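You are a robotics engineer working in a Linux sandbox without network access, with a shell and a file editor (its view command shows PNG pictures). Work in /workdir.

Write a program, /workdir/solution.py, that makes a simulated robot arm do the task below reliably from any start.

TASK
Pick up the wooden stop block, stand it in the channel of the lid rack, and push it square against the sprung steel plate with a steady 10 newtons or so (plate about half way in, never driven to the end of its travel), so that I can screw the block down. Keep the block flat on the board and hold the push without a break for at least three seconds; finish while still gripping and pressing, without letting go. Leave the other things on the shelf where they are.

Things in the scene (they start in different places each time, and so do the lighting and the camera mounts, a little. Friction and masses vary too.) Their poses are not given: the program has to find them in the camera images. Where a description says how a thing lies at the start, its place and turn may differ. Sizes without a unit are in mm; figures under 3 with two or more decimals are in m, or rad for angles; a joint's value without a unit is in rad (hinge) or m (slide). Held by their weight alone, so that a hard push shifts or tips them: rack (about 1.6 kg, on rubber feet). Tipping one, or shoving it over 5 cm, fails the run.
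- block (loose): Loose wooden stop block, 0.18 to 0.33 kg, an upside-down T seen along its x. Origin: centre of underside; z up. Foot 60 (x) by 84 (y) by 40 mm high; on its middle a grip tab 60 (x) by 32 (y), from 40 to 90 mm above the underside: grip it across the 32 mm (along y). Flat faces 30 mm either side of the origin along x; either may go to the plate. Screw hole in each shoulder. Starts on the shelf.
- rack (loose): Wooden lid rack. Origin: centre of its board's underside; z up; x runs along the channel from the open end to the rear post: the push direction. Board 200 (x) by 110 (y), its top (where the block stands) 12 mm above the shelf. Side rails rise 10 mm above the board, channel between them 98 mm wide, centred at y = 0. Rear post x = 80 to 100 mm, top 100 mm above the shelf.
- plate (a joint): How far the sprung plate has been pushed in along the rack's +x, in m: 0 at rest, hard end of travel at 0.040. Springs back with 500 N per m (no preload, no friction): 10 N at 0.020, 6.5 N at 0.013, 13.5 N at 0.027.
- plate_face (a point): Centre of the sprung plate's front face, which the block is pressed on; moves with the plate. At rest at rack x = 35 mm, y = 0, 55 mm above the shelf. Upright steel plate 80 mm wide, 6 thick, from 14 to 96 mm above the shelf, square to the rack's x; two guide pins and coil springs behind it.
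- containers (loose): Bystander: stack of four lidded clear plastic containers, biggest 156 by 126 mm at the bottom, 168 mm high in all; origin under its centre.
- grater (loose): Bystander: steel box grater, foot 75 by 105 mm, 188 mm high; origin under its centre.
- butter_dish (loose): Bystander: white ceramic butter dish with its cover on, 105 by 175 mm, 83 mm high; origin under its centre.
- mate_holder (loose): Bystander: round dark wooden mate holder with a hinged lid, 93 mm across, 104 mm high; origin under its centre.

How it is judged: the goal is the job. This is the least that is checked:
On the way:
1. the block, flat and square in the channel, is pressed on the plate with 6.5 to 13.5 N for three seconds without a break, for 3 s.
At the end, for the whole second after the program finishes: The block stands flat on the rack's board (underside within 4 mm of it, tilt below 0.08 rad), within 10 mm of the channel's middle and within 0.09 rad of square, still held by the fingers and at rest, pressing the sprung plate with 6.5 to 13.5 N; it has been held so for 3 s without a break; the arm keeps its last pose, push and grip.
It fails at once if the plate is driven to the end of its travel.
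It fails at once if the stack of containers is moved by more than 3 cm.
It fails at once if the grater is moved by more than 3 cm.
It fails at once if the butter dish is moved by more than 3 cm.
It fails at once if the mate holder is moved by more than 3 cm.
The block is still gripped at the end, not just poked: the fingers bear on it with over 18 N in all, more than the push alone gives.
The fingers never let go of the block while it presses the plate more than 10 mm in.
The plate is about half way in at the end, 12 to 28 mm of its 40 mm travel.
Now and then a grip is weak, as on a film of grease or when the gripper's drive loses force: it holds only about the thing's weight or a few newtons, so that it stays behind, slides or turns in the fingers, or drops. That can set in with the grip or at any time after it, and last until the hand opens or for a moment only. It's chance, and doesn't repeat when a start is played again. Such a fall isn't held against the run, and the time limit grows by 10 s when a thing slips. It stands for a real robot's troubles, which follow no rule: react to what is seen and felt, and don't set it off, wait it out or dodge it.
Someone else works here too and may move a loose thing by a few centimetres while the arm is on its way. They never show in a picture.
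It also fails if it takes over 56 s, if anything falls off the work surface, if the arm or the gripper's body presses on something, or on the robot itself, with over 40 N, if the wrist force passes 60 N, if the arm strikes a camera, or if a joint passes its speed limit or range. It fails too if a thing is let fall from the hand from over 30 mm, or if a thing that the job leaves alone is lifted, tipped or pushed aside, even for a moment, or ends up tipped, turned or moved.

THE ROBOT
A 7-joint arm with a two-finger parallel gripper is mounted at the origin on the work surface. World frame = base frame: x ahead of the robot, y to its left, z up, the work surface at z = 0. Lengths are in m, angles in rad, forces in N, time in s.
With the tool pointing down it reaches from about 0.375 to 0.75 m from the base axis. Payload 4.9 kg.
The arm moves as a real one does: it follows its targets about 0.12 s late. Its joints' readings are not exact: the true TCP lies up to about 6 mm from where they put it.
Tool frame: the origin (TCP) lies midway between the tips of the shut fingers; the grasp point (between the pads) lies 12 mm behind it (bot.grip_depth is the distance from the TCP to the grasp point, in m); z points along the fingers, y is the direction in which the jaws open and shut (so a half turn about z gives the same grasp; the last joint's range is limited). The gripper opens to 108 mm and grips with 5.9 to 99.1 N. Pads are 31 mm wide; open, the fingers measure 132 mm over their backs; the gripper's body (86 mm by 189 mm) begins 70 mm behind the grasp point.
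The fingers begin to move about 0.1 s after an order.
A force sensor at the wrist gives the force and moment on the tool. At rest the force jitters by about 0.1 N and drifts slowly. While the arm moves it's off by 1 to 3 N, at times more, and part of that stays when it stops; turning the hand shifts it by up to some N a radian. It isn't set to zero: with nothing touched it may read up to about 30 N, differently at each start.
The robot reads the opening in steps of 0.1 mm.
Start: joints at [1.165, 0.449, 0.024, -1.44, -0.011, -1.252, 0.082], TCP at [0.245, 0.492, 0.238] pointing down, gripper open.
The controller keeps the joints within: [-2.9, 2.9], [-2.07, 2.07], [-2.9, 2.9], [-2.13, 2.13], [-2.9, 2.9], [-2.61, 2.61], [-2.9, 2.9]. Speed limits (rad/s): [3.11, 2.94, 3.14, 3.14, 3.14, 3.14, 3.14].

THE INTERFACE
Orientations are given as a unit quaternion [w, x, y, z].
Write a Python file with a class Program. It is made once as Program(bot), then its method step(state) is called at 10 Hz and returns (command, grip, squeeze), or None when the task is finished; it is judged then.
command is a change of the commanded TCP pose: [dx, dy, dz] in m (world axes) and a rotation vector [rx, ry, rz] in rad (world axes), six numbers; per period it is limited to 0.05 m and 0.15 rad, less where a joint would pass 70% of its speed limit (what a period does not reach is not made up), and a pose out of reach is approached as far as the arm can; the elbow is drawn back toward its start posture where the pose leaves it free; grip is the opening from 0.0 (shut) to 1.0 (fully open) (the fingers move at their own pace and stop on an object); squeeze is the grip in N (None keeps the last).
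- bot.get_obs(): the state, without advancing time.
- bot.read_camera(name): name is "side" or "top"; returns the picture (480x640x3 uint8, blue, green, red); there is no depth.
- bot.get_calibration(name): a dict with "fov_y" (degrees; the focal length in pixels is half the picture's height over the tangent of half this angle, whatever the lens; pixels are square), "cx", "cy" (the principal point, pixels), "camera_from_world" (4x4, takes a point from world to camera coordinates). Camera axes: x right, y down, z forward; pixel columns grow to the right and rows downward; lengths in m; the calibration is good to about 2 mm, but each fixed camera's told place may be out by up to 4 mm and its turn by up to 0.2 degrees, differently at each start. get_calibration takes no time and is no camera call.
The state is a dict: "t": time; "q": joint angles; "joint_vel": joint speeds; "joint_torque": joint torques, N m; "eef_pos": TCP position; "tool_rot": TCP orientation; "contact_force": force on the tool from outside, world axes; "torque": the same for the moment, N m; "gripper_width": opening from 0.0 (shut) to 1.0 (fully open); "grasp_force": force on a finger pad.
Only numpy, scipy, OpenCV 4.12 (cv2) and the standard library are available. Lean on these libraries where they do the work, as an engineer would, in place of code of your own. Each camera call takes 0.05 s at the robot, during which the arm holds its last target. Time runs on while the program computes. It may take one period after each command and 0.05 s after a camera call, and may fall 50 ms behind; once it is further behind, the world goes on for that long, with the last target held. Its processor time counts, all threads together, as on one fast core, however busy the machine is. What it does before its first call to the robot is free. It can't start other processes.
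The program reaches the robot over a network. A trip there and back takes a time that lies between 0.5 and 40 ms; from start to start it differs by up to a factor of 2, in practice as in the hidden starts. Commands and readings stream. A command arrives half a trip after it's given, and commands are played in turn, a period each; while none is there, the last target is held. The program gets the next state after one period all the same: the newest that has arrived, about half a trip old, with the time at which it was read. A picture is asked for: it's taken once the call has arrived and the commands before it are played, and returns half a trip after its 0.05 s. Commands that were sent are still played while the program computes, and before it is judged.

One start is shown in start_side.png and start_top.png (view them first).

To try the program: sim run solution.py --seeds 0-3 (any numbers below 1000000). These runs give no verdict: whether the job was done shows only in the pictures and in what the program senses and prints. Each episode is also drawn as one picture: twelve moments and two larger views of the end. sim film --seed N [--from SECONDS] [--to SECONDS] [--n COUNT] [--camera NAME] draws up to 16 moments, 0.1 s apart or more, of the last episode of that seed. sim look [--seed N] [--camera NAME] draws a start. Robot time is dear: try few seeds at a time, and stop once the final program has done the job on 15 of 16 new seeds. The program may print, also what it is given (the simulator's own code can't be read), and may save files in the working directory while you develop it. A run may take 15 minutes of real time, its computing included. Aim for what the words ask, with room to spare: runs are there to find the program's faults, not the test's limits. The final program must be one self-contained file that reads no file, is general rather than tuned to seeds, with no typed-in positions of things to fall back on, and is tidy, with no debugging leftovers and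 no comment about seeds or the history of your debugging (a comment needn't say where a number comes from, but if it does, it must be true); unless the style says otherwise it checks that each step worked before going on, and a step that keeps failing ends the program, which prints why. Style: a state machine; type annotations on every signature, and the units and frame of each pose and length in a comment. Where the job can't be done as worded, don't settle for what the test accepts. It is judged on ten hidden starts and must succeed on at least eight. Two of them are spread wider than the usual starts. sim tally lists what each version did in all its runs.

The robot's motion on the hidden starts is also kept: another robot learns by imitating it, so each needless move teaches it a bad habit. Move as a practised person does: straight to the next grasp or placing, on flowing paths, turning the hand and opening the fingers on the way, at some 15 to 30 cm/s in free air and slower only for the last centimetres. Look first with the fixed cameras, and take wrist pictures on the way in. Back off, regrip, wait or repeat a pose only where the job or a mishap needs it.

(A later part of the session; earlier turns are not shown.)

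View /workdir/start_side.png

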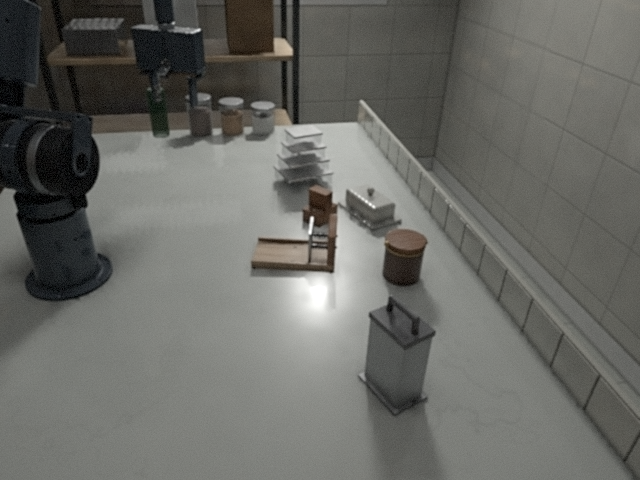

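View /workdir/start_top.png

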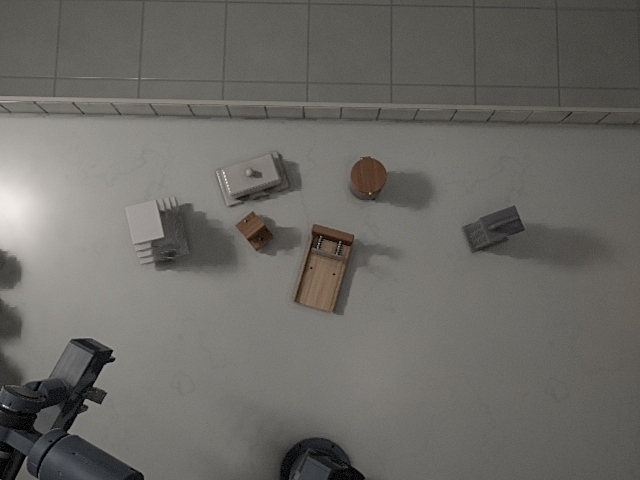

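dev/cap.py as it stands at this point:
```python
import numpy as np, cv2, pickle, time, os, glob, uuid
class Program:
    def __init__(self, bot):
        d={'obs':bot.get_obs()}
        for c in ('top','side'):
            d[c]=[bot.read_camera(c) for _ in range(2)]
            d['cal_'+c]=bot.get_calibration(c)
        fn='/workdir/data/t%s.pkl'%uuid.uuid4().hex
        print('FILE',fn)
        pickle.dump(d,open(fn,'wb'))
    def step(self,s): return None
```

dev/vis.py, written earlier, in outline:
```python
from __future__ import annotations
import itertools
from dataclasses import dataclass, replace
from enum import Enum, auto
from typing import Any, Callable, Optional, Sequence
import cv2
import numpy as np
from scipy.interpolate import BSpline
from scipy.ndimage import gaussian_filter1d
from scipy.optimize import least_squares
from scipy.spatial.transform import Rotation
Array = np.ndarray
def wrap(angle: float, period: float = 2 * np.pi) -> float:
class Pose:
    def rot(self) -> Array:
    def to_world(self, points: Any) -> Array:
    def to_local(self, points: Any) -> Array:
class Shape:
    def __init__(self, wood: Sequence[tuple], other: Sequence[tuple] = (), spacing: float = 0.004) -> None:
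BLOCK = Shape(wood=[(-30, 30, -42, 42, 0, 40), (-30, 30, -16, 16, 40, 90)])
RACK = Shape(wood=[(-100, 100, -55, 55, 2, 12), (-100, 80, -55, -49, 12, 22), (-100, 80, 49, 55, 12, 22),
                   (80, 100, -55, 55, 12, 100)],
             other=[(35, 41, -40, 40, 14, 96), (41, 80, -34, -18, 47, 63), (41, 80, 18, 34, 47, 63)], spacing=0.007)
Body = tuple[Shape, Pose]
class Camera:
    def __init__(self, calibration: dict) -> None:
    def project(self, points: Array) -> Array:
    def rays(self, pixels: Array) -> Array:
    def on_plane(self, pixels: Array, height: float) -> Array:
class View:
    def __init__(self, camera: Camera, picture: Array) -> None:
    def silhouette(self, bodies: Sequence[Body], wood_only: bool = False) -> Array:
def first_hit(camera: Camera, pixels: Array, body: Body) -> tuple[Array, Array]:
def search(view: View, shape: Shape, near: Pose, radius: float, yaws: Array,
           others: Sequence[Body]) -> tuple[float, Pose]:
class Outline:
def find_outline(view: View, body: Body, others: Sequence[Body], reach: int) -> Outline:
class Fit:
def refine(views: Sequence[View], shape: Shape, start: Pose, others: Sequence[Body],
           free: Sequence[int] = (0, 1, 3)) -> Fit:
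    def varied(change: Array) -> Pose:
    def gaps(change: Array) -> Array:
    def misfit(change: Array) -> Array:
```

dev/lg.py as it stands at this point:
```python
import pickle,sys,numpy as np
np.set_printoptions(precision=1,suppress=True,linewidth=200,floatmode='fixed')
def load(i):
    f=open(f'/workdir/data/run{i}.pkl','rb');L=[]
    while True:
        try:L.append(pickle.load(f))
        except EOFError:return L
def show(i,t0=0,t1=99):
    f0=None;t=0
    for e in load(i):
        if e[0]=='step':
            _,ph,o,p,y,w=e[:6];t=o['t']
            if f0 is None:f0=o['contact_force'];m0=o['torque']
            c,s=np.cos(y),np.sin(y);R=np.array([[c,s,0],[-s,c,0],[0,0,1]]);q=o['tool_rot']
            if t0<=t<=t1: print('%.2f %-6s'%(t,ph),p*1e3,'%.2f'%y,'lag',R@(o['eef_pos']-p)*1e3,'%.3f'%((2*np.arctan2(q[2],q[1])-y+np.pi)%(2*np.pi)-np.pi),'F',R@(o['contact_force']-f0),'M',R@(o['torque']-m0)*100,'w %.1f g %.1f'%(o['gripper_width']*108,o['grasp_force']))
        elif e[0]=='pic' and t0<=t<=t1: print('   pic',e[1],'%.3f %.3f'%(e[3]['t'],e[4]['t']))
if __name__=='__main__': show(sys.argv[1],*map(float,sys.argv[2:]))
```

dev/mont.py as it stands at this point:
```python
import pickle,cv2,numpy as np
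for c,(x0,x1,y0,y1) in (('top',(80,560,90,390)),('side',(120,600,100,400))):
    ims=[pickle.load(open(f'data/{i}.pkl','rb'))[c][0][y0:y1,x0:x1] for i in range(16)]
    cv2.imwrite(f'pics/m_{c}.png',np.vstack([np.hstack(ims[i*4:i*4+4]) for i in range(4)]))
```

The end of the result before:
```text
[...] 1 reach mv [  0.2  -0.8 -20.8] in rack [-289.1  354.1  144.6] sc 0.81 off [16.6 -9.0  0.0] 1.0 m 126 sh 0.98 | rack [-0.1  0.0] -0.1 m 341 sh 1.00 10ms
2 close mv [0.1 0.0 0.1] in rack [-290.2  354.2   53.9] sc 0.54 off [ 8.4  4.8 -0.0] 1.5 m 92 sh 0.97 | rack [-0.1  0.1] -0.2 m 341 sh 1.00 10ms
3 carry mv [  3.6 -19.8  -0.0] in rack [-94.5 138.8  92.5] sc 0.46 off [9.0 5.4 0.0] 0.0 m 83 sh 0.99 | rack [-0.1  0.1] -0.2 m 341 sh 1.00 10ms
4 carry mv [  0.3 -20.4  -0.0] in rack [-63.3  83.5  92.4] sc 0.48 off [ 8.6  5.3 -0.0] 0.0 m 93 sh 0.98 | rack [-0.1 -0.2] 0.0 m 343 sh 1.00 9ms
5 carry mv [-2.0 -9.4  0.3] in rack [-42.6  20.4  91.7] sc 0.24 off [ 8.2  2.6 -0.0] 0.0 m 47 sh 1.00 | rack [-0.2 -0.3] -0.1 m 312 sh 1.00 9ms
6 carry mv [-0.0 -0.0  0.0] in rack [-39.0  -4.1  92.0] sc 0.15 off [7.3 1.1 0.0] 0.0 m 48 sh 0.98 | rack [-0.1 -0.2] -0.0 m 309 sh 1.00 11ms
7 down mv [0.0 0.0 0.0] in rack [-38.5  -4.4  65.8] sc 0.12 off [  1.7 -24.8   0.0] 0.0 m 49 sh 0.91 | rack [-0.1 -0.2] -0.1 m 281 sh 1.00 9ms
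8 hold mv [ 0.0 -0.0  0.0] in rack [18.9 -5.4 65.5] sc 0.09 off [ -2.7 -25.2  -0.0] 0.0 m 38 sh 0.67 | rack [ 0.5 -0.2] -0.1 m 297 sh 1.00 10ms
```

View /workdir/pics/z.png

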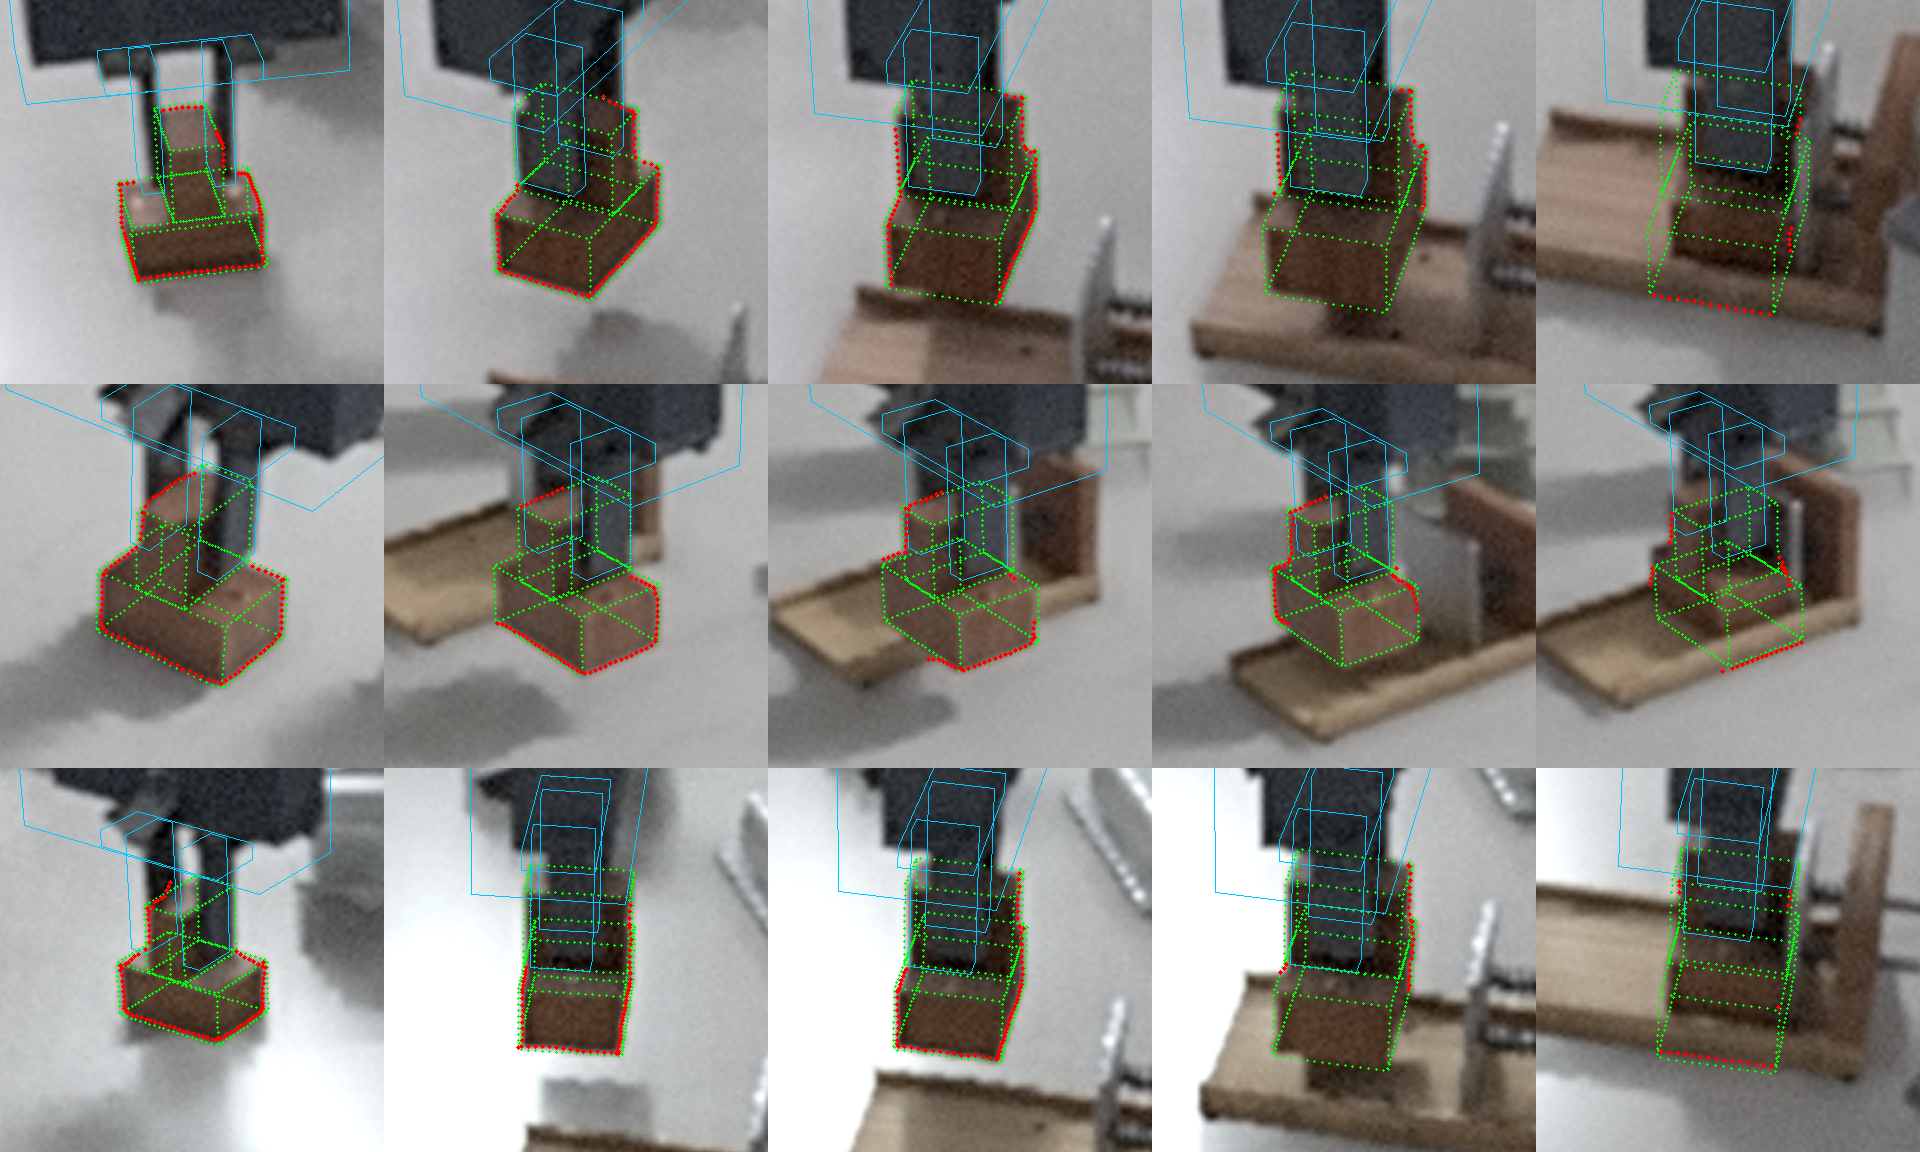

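```bash
cd /workdir; sim run dev/cap.py --seeds 16-47 | awk '/^seed/{s=$2+0} /FILE/{print "mv",$2,"data/" s ".pkl"}' | sh
cat > dev/t5.py <<'E'
import sys,pickle,time;sys.path.insert(0,'dev')
from vis import *
np.set_printoptions(precision=0,suppress=True,linewidth=200)
T=[];S=[]
for i in range(48):
    d=pickle.load(open(f'data/{i}.pkl','rb'))
    V=[View(Camera(d['cal_'+c]),d[c][0]) for c in('top','side')]
    m=survey(V[0],RACK,np.radians(np.arange(0,360,10)),[]);r=m[0][1]
    m2=survey(V[0],BLOCK,np.radians(np.arange(0,180,15)),[(RACK,r)]);b=m2[0][1]
    rf=refine(V[:1],RACK,r,[(BLOCK,b)]);bf=refine(V[:1],BLOCK,b,[(RACK,r)]);r,b=rf.pose,bf.pose
    rs=refine(V[1:],RACK,r,[(BLOCK,b)]);bs=refine(V[1:],BLOCK,b,[(RACK,rs.pose)])
    print(i,r.pos[:2]*1e3,round(np.degrees(wrap(r.yaw))),b.pos[:2]*1e3,r.to_local(b.pos)[:2]*1e3,['%.2f'%x[0] for x in m],['%.2f'%x[0] for x in m2],'%.2f %.2f %.2f %.2f'%(rf.share,bf.share,rs.share,bs.share),int(rs.matched),int(bs.matched))
    im=np.uint8(np.clip(V[0].colour*1.3,0,255))
    for p,x,z in((r,.025,.148),(b,0,.136)):
        c=V[0].camera.project(p.to_world([[x+sx*.043,sy*.095,z] for sx,sy in((1,1),(1,-1),(-1,-1),(-1,1))]))
        cv2.polylines(im,[np.int32(c*16)],True,(0,0,255),1,cv2.LINE_AA,4)
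    im=im[130:370,80:560].copy();cv2.putText(im,str(i),(5,230),0,.6,(255,0,0),2);T.append(im)
for k in (0,1): cv2.imwrite(f'pics/z{k}.png',np.vstack([np.hstack(T[k*24+j:k*24+j+4]) for j in range(0,24,4)]))
E
OMP_NUM_THREADS=1 python3 dev/t5.py
```

View /workdir/pics/z0.png

View /workdir/pics/z1.png

```text
0 [ 541. -239.] -28 [526. 124.] [-182.  314.] ['0.78', '0.34'] ['0.93', '0.70'] 0.98 1.00 0.80 0.99 236 140
1 [535. 233.] 25 [ 639. -116.] [ -56. -360.] ['0.76'] ['0.90', '0.73'] 0.95 0.99 1.00 1.00 207 159
2 [ 587. -156.] -23 [464. 287.] [-288.  357.] ['0.73', '0.32'] ['0.95', '0.72'] 0.78 1.00 1.00 0.99 340 125
3 [526. 263.] 4 [ 538. -232.] [ -26. -495.] ['0.71'] ['0.88', '0.72'] 0.88 1.00 0.93 0.98 194 163
4 [ 556. -235.] -24 [467. 165.] [-243.  330.] ['0.77'] ['0.92', '0.75'] 0.97 0.91 0.99 0.99 306 135
5 [469.  87.] -13 [ 602. -259.] [ 207. -308.] ['0.83', '0.34'] ['0.87', '0.71'] 0.94 0.97 1.00 1.00 279 167
6 [ 518. -178.] -7 [527. 163.] [-33. 339.] ['0.77'] ['0.87', '0.73'] 0.99 1.00 1.00 0.99 301 135
7 [434. 174.] -16 [ 541. -134.] [ 186. -268.] ['0.75', '0.35'] ['0.89', '0.71'] 0.94 0.90 0.88 1.00 193 160
8 [ 410. -158.] 16 [491.  68.] [141. 194.] ['0.81', '0.34'] ['0.93', '0.70'] 0.83 1.00 0.94 0.94 254 116
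9 [542. 284.] 16 [ 463. -221.] [-217. -463.] ['0.77', '0.34'] ['0.93', '0.72'] 0.83 0.91 0.96 0.98 197 173
10 [ 505. -279.] -20 [463. 226.] [-213.  460.] ['0.78'] ['0.91', '0.74'] 0.95 0.85 0.77 0.71 361 94
11 [ 580. -185.] -27 [480. 160.] [-245.  264.] ['0.74'] ['0.95', '0.74'] 0.99 1.00 0.77 0.77 211 97
12 [423. 212.] -19 [541. -54.] [ 196. -214.] ['0.88'] ['0.89', '0.74'] 0.95 0.99 0.99 1.00 213 154
13 [502. 112.] -14 [576. -77.] [ 116. -167.] ['0.79'] ['0.87', '0.74'] 0.95 0.90 0.96 0.98 207 190
14 [599. 280.] 21 [ 660. -121.] [ -87. -395.] ['0.81'] ['0.90', '0.72'] 0.91 0.90 0.98 0.99 197 151
15 [ 480. -172.] -26 [473. 177.] [-159.  311.] ['0.79'] ['0.86', '0.73'] 0.98 0.93 0.92 0.99 253 128
16 [604.  34.] -9 [ 425. -126.] [-152. -185.] ['0.81', '0.37'] ['0.96', '0.70'] 1.00 1.00 0.96 1.00 274 177
17 [ 486. -163.] -7 [458. 281.] [-85. 436.] ['0.80'] ['0.83', '0.73'] 0.95 0.81 0.95 1.00 274 128
18 [543. 267.] -24 [ 529. -174.] [ 170. -407.] ['0.81'] ['0.89', '0.72'] 0.95 0.92 0.93 1.00 186 163
19 [515. 238.] -25 [ 428. -204.] [ 109. -437.] ['0.78'] ['0.92', '0.71'] 0.91 0.88 0.83 1.00 170 173
20 [544. 171.] 1 [ 421. -207.] [-133. -375.] ['0.80'] ['0.86', '0.74'] 0.92 0.94 0.99 0.95 219 168
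21 [ 528. -227.] -23 [599. 225.] [-111.  443.] ['0.79', '0.34'] ['0.86', '0.70'] 0.83 0.95 0.90 0.98 269 154
22 [425. 268.] 8 [ 527. -179.] [  35. -457.] ['0.85'] ['0.89', '0.74'] 0.96 0.92 1.00 0.96 210 154
23 [576. -71.] -22 [606. 288.] [-109.  343.] ['0.81'] ['0.88', '0.72'] 1.00 0.96 0.85 0.97 216 116
24 [485. 236.] 0 [ 531. -221.] [  42. -458.] ['0.83', '0.35'] ['0.95', '0.71'] 0.95 0.97 0.98 1.00 213 174
25 [ 554. -334.] -7 [401. 193.] [-218.  504.] ['0.77'] ['0.85', '0.73'] 0.95 0.87 0.97 0.95 375 133
26 [ 415. -164.] 13 [491. 168.] [147. 308.] ['0.84'] ['0.93', '0.73'] 0.94 1.00 0.93 0.99 277 137
27 [652. 129.] -10 [511. -97.] [-100. -247.] ['0.80', '0.33'] ['0.92', '0.70'] 0.96 1.00 1.00 1.00 258 149
28 [ 517. -214.] -27 [578. 267.] [-159.  457.] ['0.76', '0.33'] ['0.90', '0.71'] 0.97 1.00 0.97 0.98 284 127
29 [ 541. -278.] -13 [436.  93.] [-185.  338.] ['0.76'] ['0.95', '0.70'] 1.00 0.98 0.99 0.95 311 128
30 [ 492. -229.] 6 [503. 128.] [ 47. 354.] ['0.78', '0.32'] ['0.94', '0.73'] 0.97 1.00 1.00 1.00 306 139
31 [503.  16.] -1 [ 613. -127.] [ 114. -140.] ['0.79', '0.34'] ['0.88', '0.71'] 0.89 0.97 0.91 0.96 257 142
32 [602. 297.] -10 [ 463. -135.] [ -64. -450.] ['0.83'] ['0.93', '0.71'] 0.85 1.00 0.97 0.92 204 150
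33 [483. 166.] -14 [599. -90.] [ 174. -220.] ['0.76'] ['0.92', '0.71'] 0.95 1.00 0.97 1.00 218 155
34 [ 475. -185.] 9 [562. 173.] [142. 340.] ['0.83'] ['0.92', '0.74'] 0.95 0.88 0.99 0.99 288 131
35 [396.   1.] -154 [ 559. -259.] [-33. 305.] ['0.51'] ['0.90', '0.71', '0.30'] 0.56 0.97 0.35 0.99 84 175
36 [ 521. -293.] -5 [534. 240.] [-36. 532.] ['0.73', '0.32'] ['0.90', '0.72'] 0.96 0.98 0.94 1.00 350 125
37 [482.  53.] 12 [ 452. -185.] [ -78. -227.] ['0.85', '0.34'] ['0.89', '0.68'] 0.98 1.00 1.00 1.00 243 175
38 [ 439. -242.] 8 [518. 192.] [139. 419.] ['0.86'] ['0.93', '0.75'] 0.96 0.97 0.93 1.00 294 133
39 [469. 270.] -11 [ 497. -145.] [ 105. -403.] ['0.87', '0.36'] ['0.88', '0.68'] 0.95 0.89 0.91 0.96 242 162
40 [496. 146.] -25 [ 521. -153.] [ 151. -259.] ['0.77', '0.33'] ['0.87', '0.71'] 0.92 0.92 0.93 0.99 200 164
41 [ 462. -126.] 19 [469. 226.] [122. 331.] ['0.87'] ['0.95', '0.74'] 0.93 1.00 0.97 0.99 268 123
42 [ 542. -254.] 12 [602. 173.] [144. 406.] ['0.84'] ['0.85', '0.77'] 0.92 1.00 0.94 0.97 285 121
43 [ 427. -225.] 20 [493.  98.] [171. 281.] ['0.85'] ['0.93', '0.70'] 0.96 1.00 1.00 0.99 313 134
44 [ 558. -204.] 27 [563. 157.] [169. 319.] ['0.82', '0.38'] ['0.89', '0.72'] 0.97 0.87 0.93 0.82 265 109
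45 [ 583. -167.] 18 [597. 116.] [102. 264.] ['0.69'] ['0.91', '0.73'] 0.92 0.92 0.96 0.99 269 145
46 [ 451. -271.] 8 [602. 223.] [215. 470.] ['0.81'] ['0.92', '0.74'] 0.91 0.86 0.97 0.69 314 90
47 [529. -45.] -23 [616. 168.] [ -2. 230.] ['0.79'] ['0.89', '0.72'] 0.99 1.00 0.85 0.95 217 122
```

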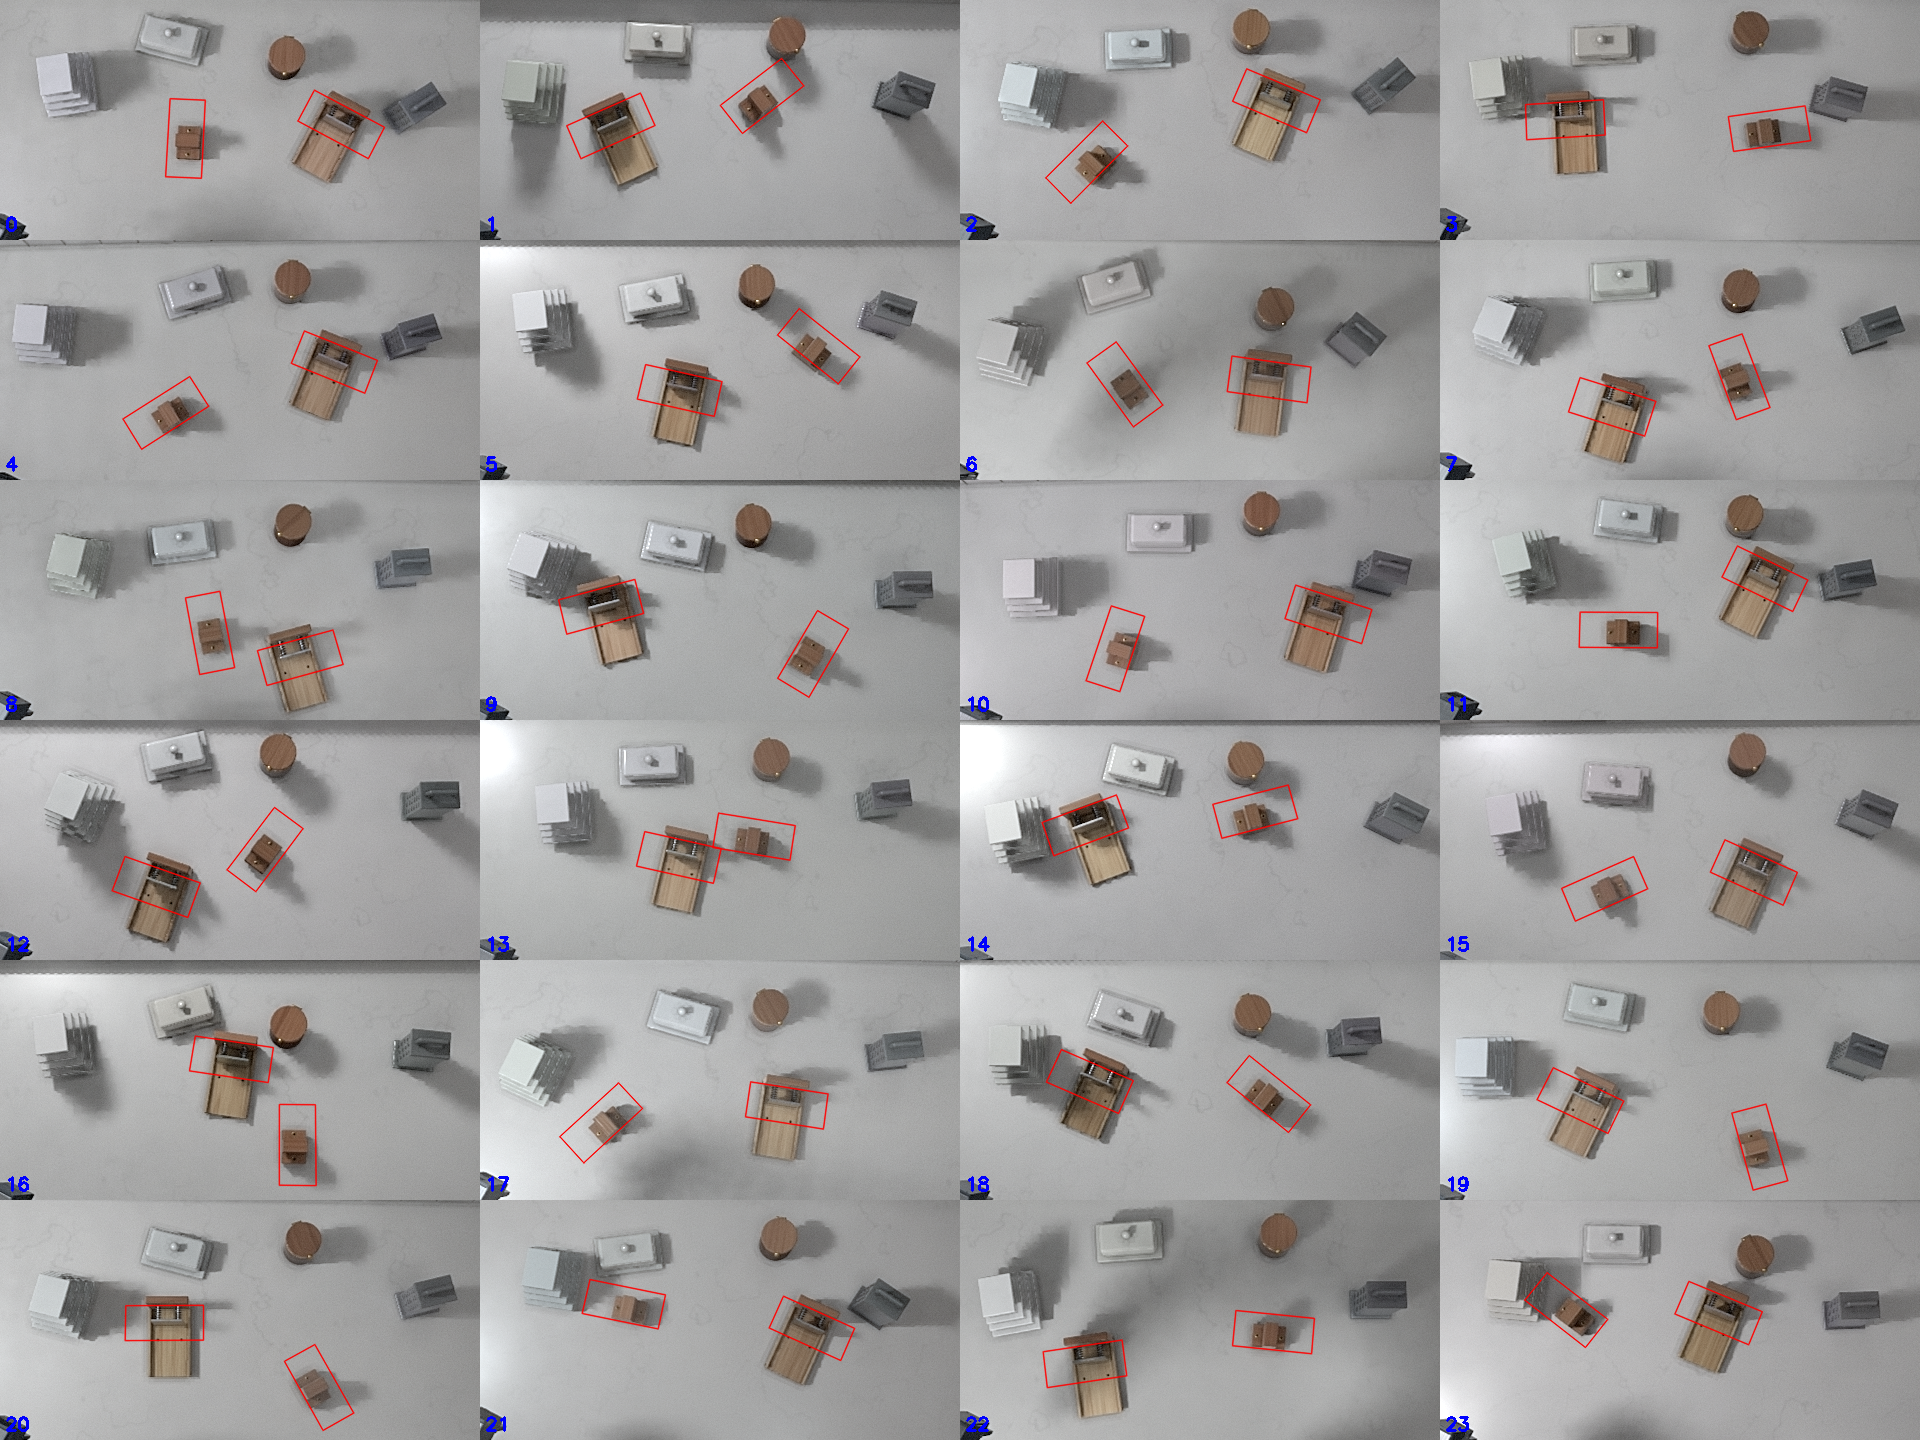

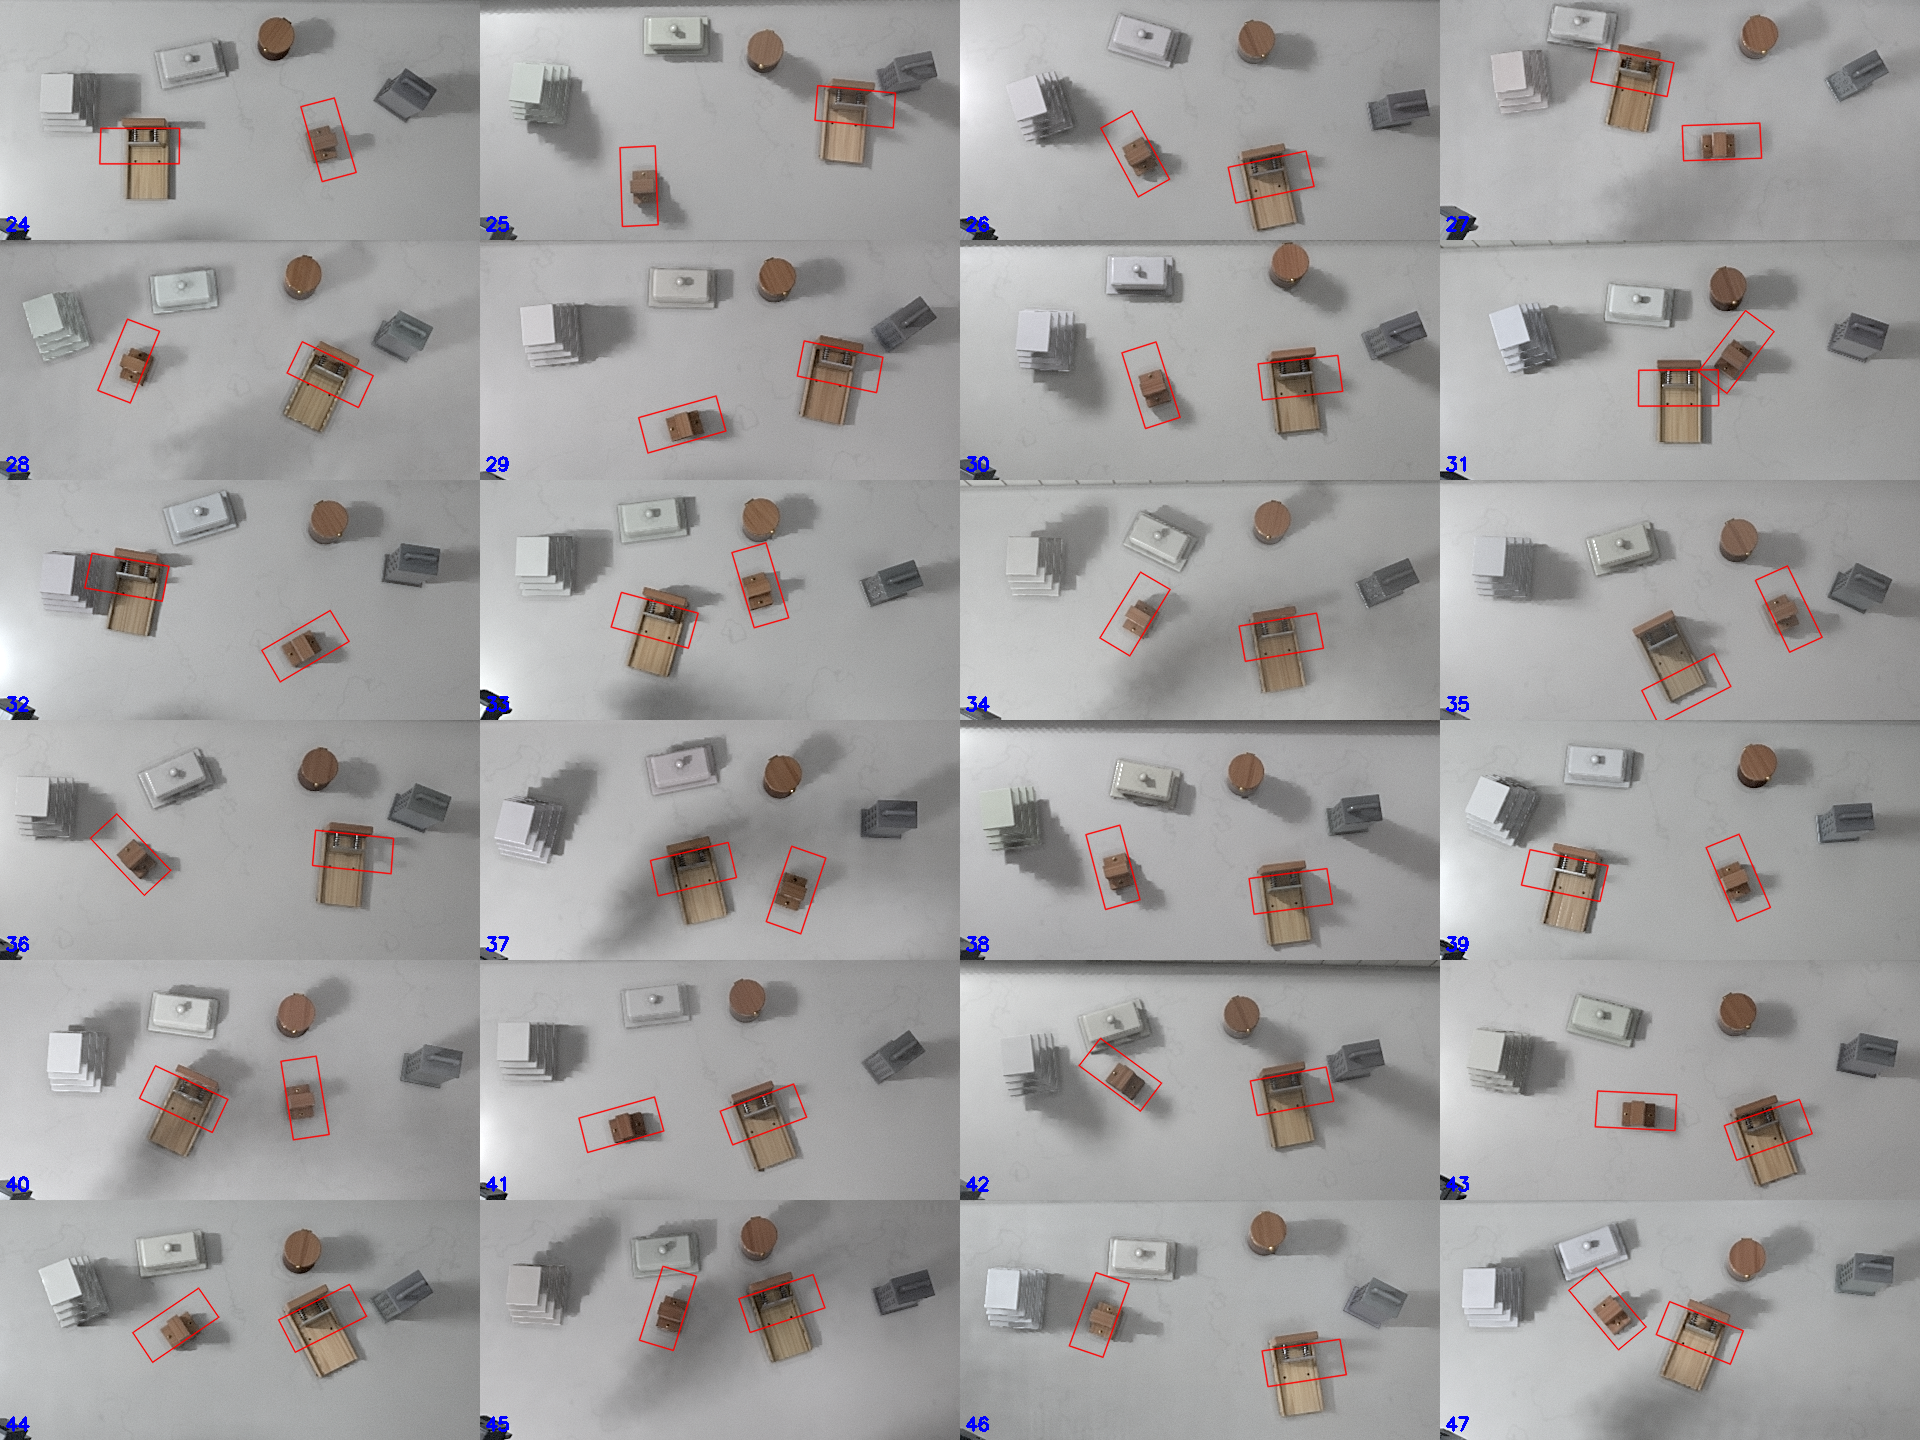

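```bash
cd /workdir; cat > dev/t6.py <<'E'
import sys,pickle,time;sys.path.insert(0,'dev')
from vis import *
from lg import load
np.set_printoptions(precision=3,suppress=True,linewidth=200)
R=[]
for i in (35,45,46):
    d=pickle.load(open(f'data/{i}.pkl','rb'))
    V=[View(Camera(d['cal_'+c]),d[c][0]) for c in('top','side')]
    r=[]
    for v in V:
        r+= [np.clip(v.redness*6+60,0,255)[120:400,110:590],255.*(v.redness>3+0.05*cv2.blur(v.colour[...,1],(3,3)))[120:400,110:590]*.5+127.*v.wood[120:400,110:590]]
    R.append(np.hstack(r))
cv2.imwrite('pics/z.png',np.uint8(np.vstack(R)))
O=[e[2] for i in range(3) for e in load(i) if e[0]=='step']
Q=np.array([o['q'] for o in O]);P=np.array([o['eef_pos'] for o in O]);r=np.hypot(P[:,0],P[:,1])
print(Q.min(0),Q.max(0))
f=lambda p:np.hypot(r,P[:,2]+p[0])-np.sqrt(p[1]+p[2]*np.cos(Q[:,3]+p[3]))
s=least_squares(f,[.1,.4,.3,0]);p=s.x;print(p,np.abs(s.fun).max())
for z in(.06,.11,.2,.24):print(z,np.sqrt(p[1]+p[2]*np.cos(-2.13+p[3])-(z+p[0])**2))
E
python3 dev/t6.py
```

View /workdir/pics/z.png

```text
[-0.399  0.338 -0.419 -1.667 -0.087 -1.252 -0.826] [ 1.165  0.836  0.125 -1.188  0.223 -0.818  1.803]
[ 0.090  0.500  0.365 -0.421] 0.017416381493778443
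0.06 0.41740569245667103
0.11 0.3958759624639526
0.2 0.33555961566838005
0.24 0.2962979380905868
```

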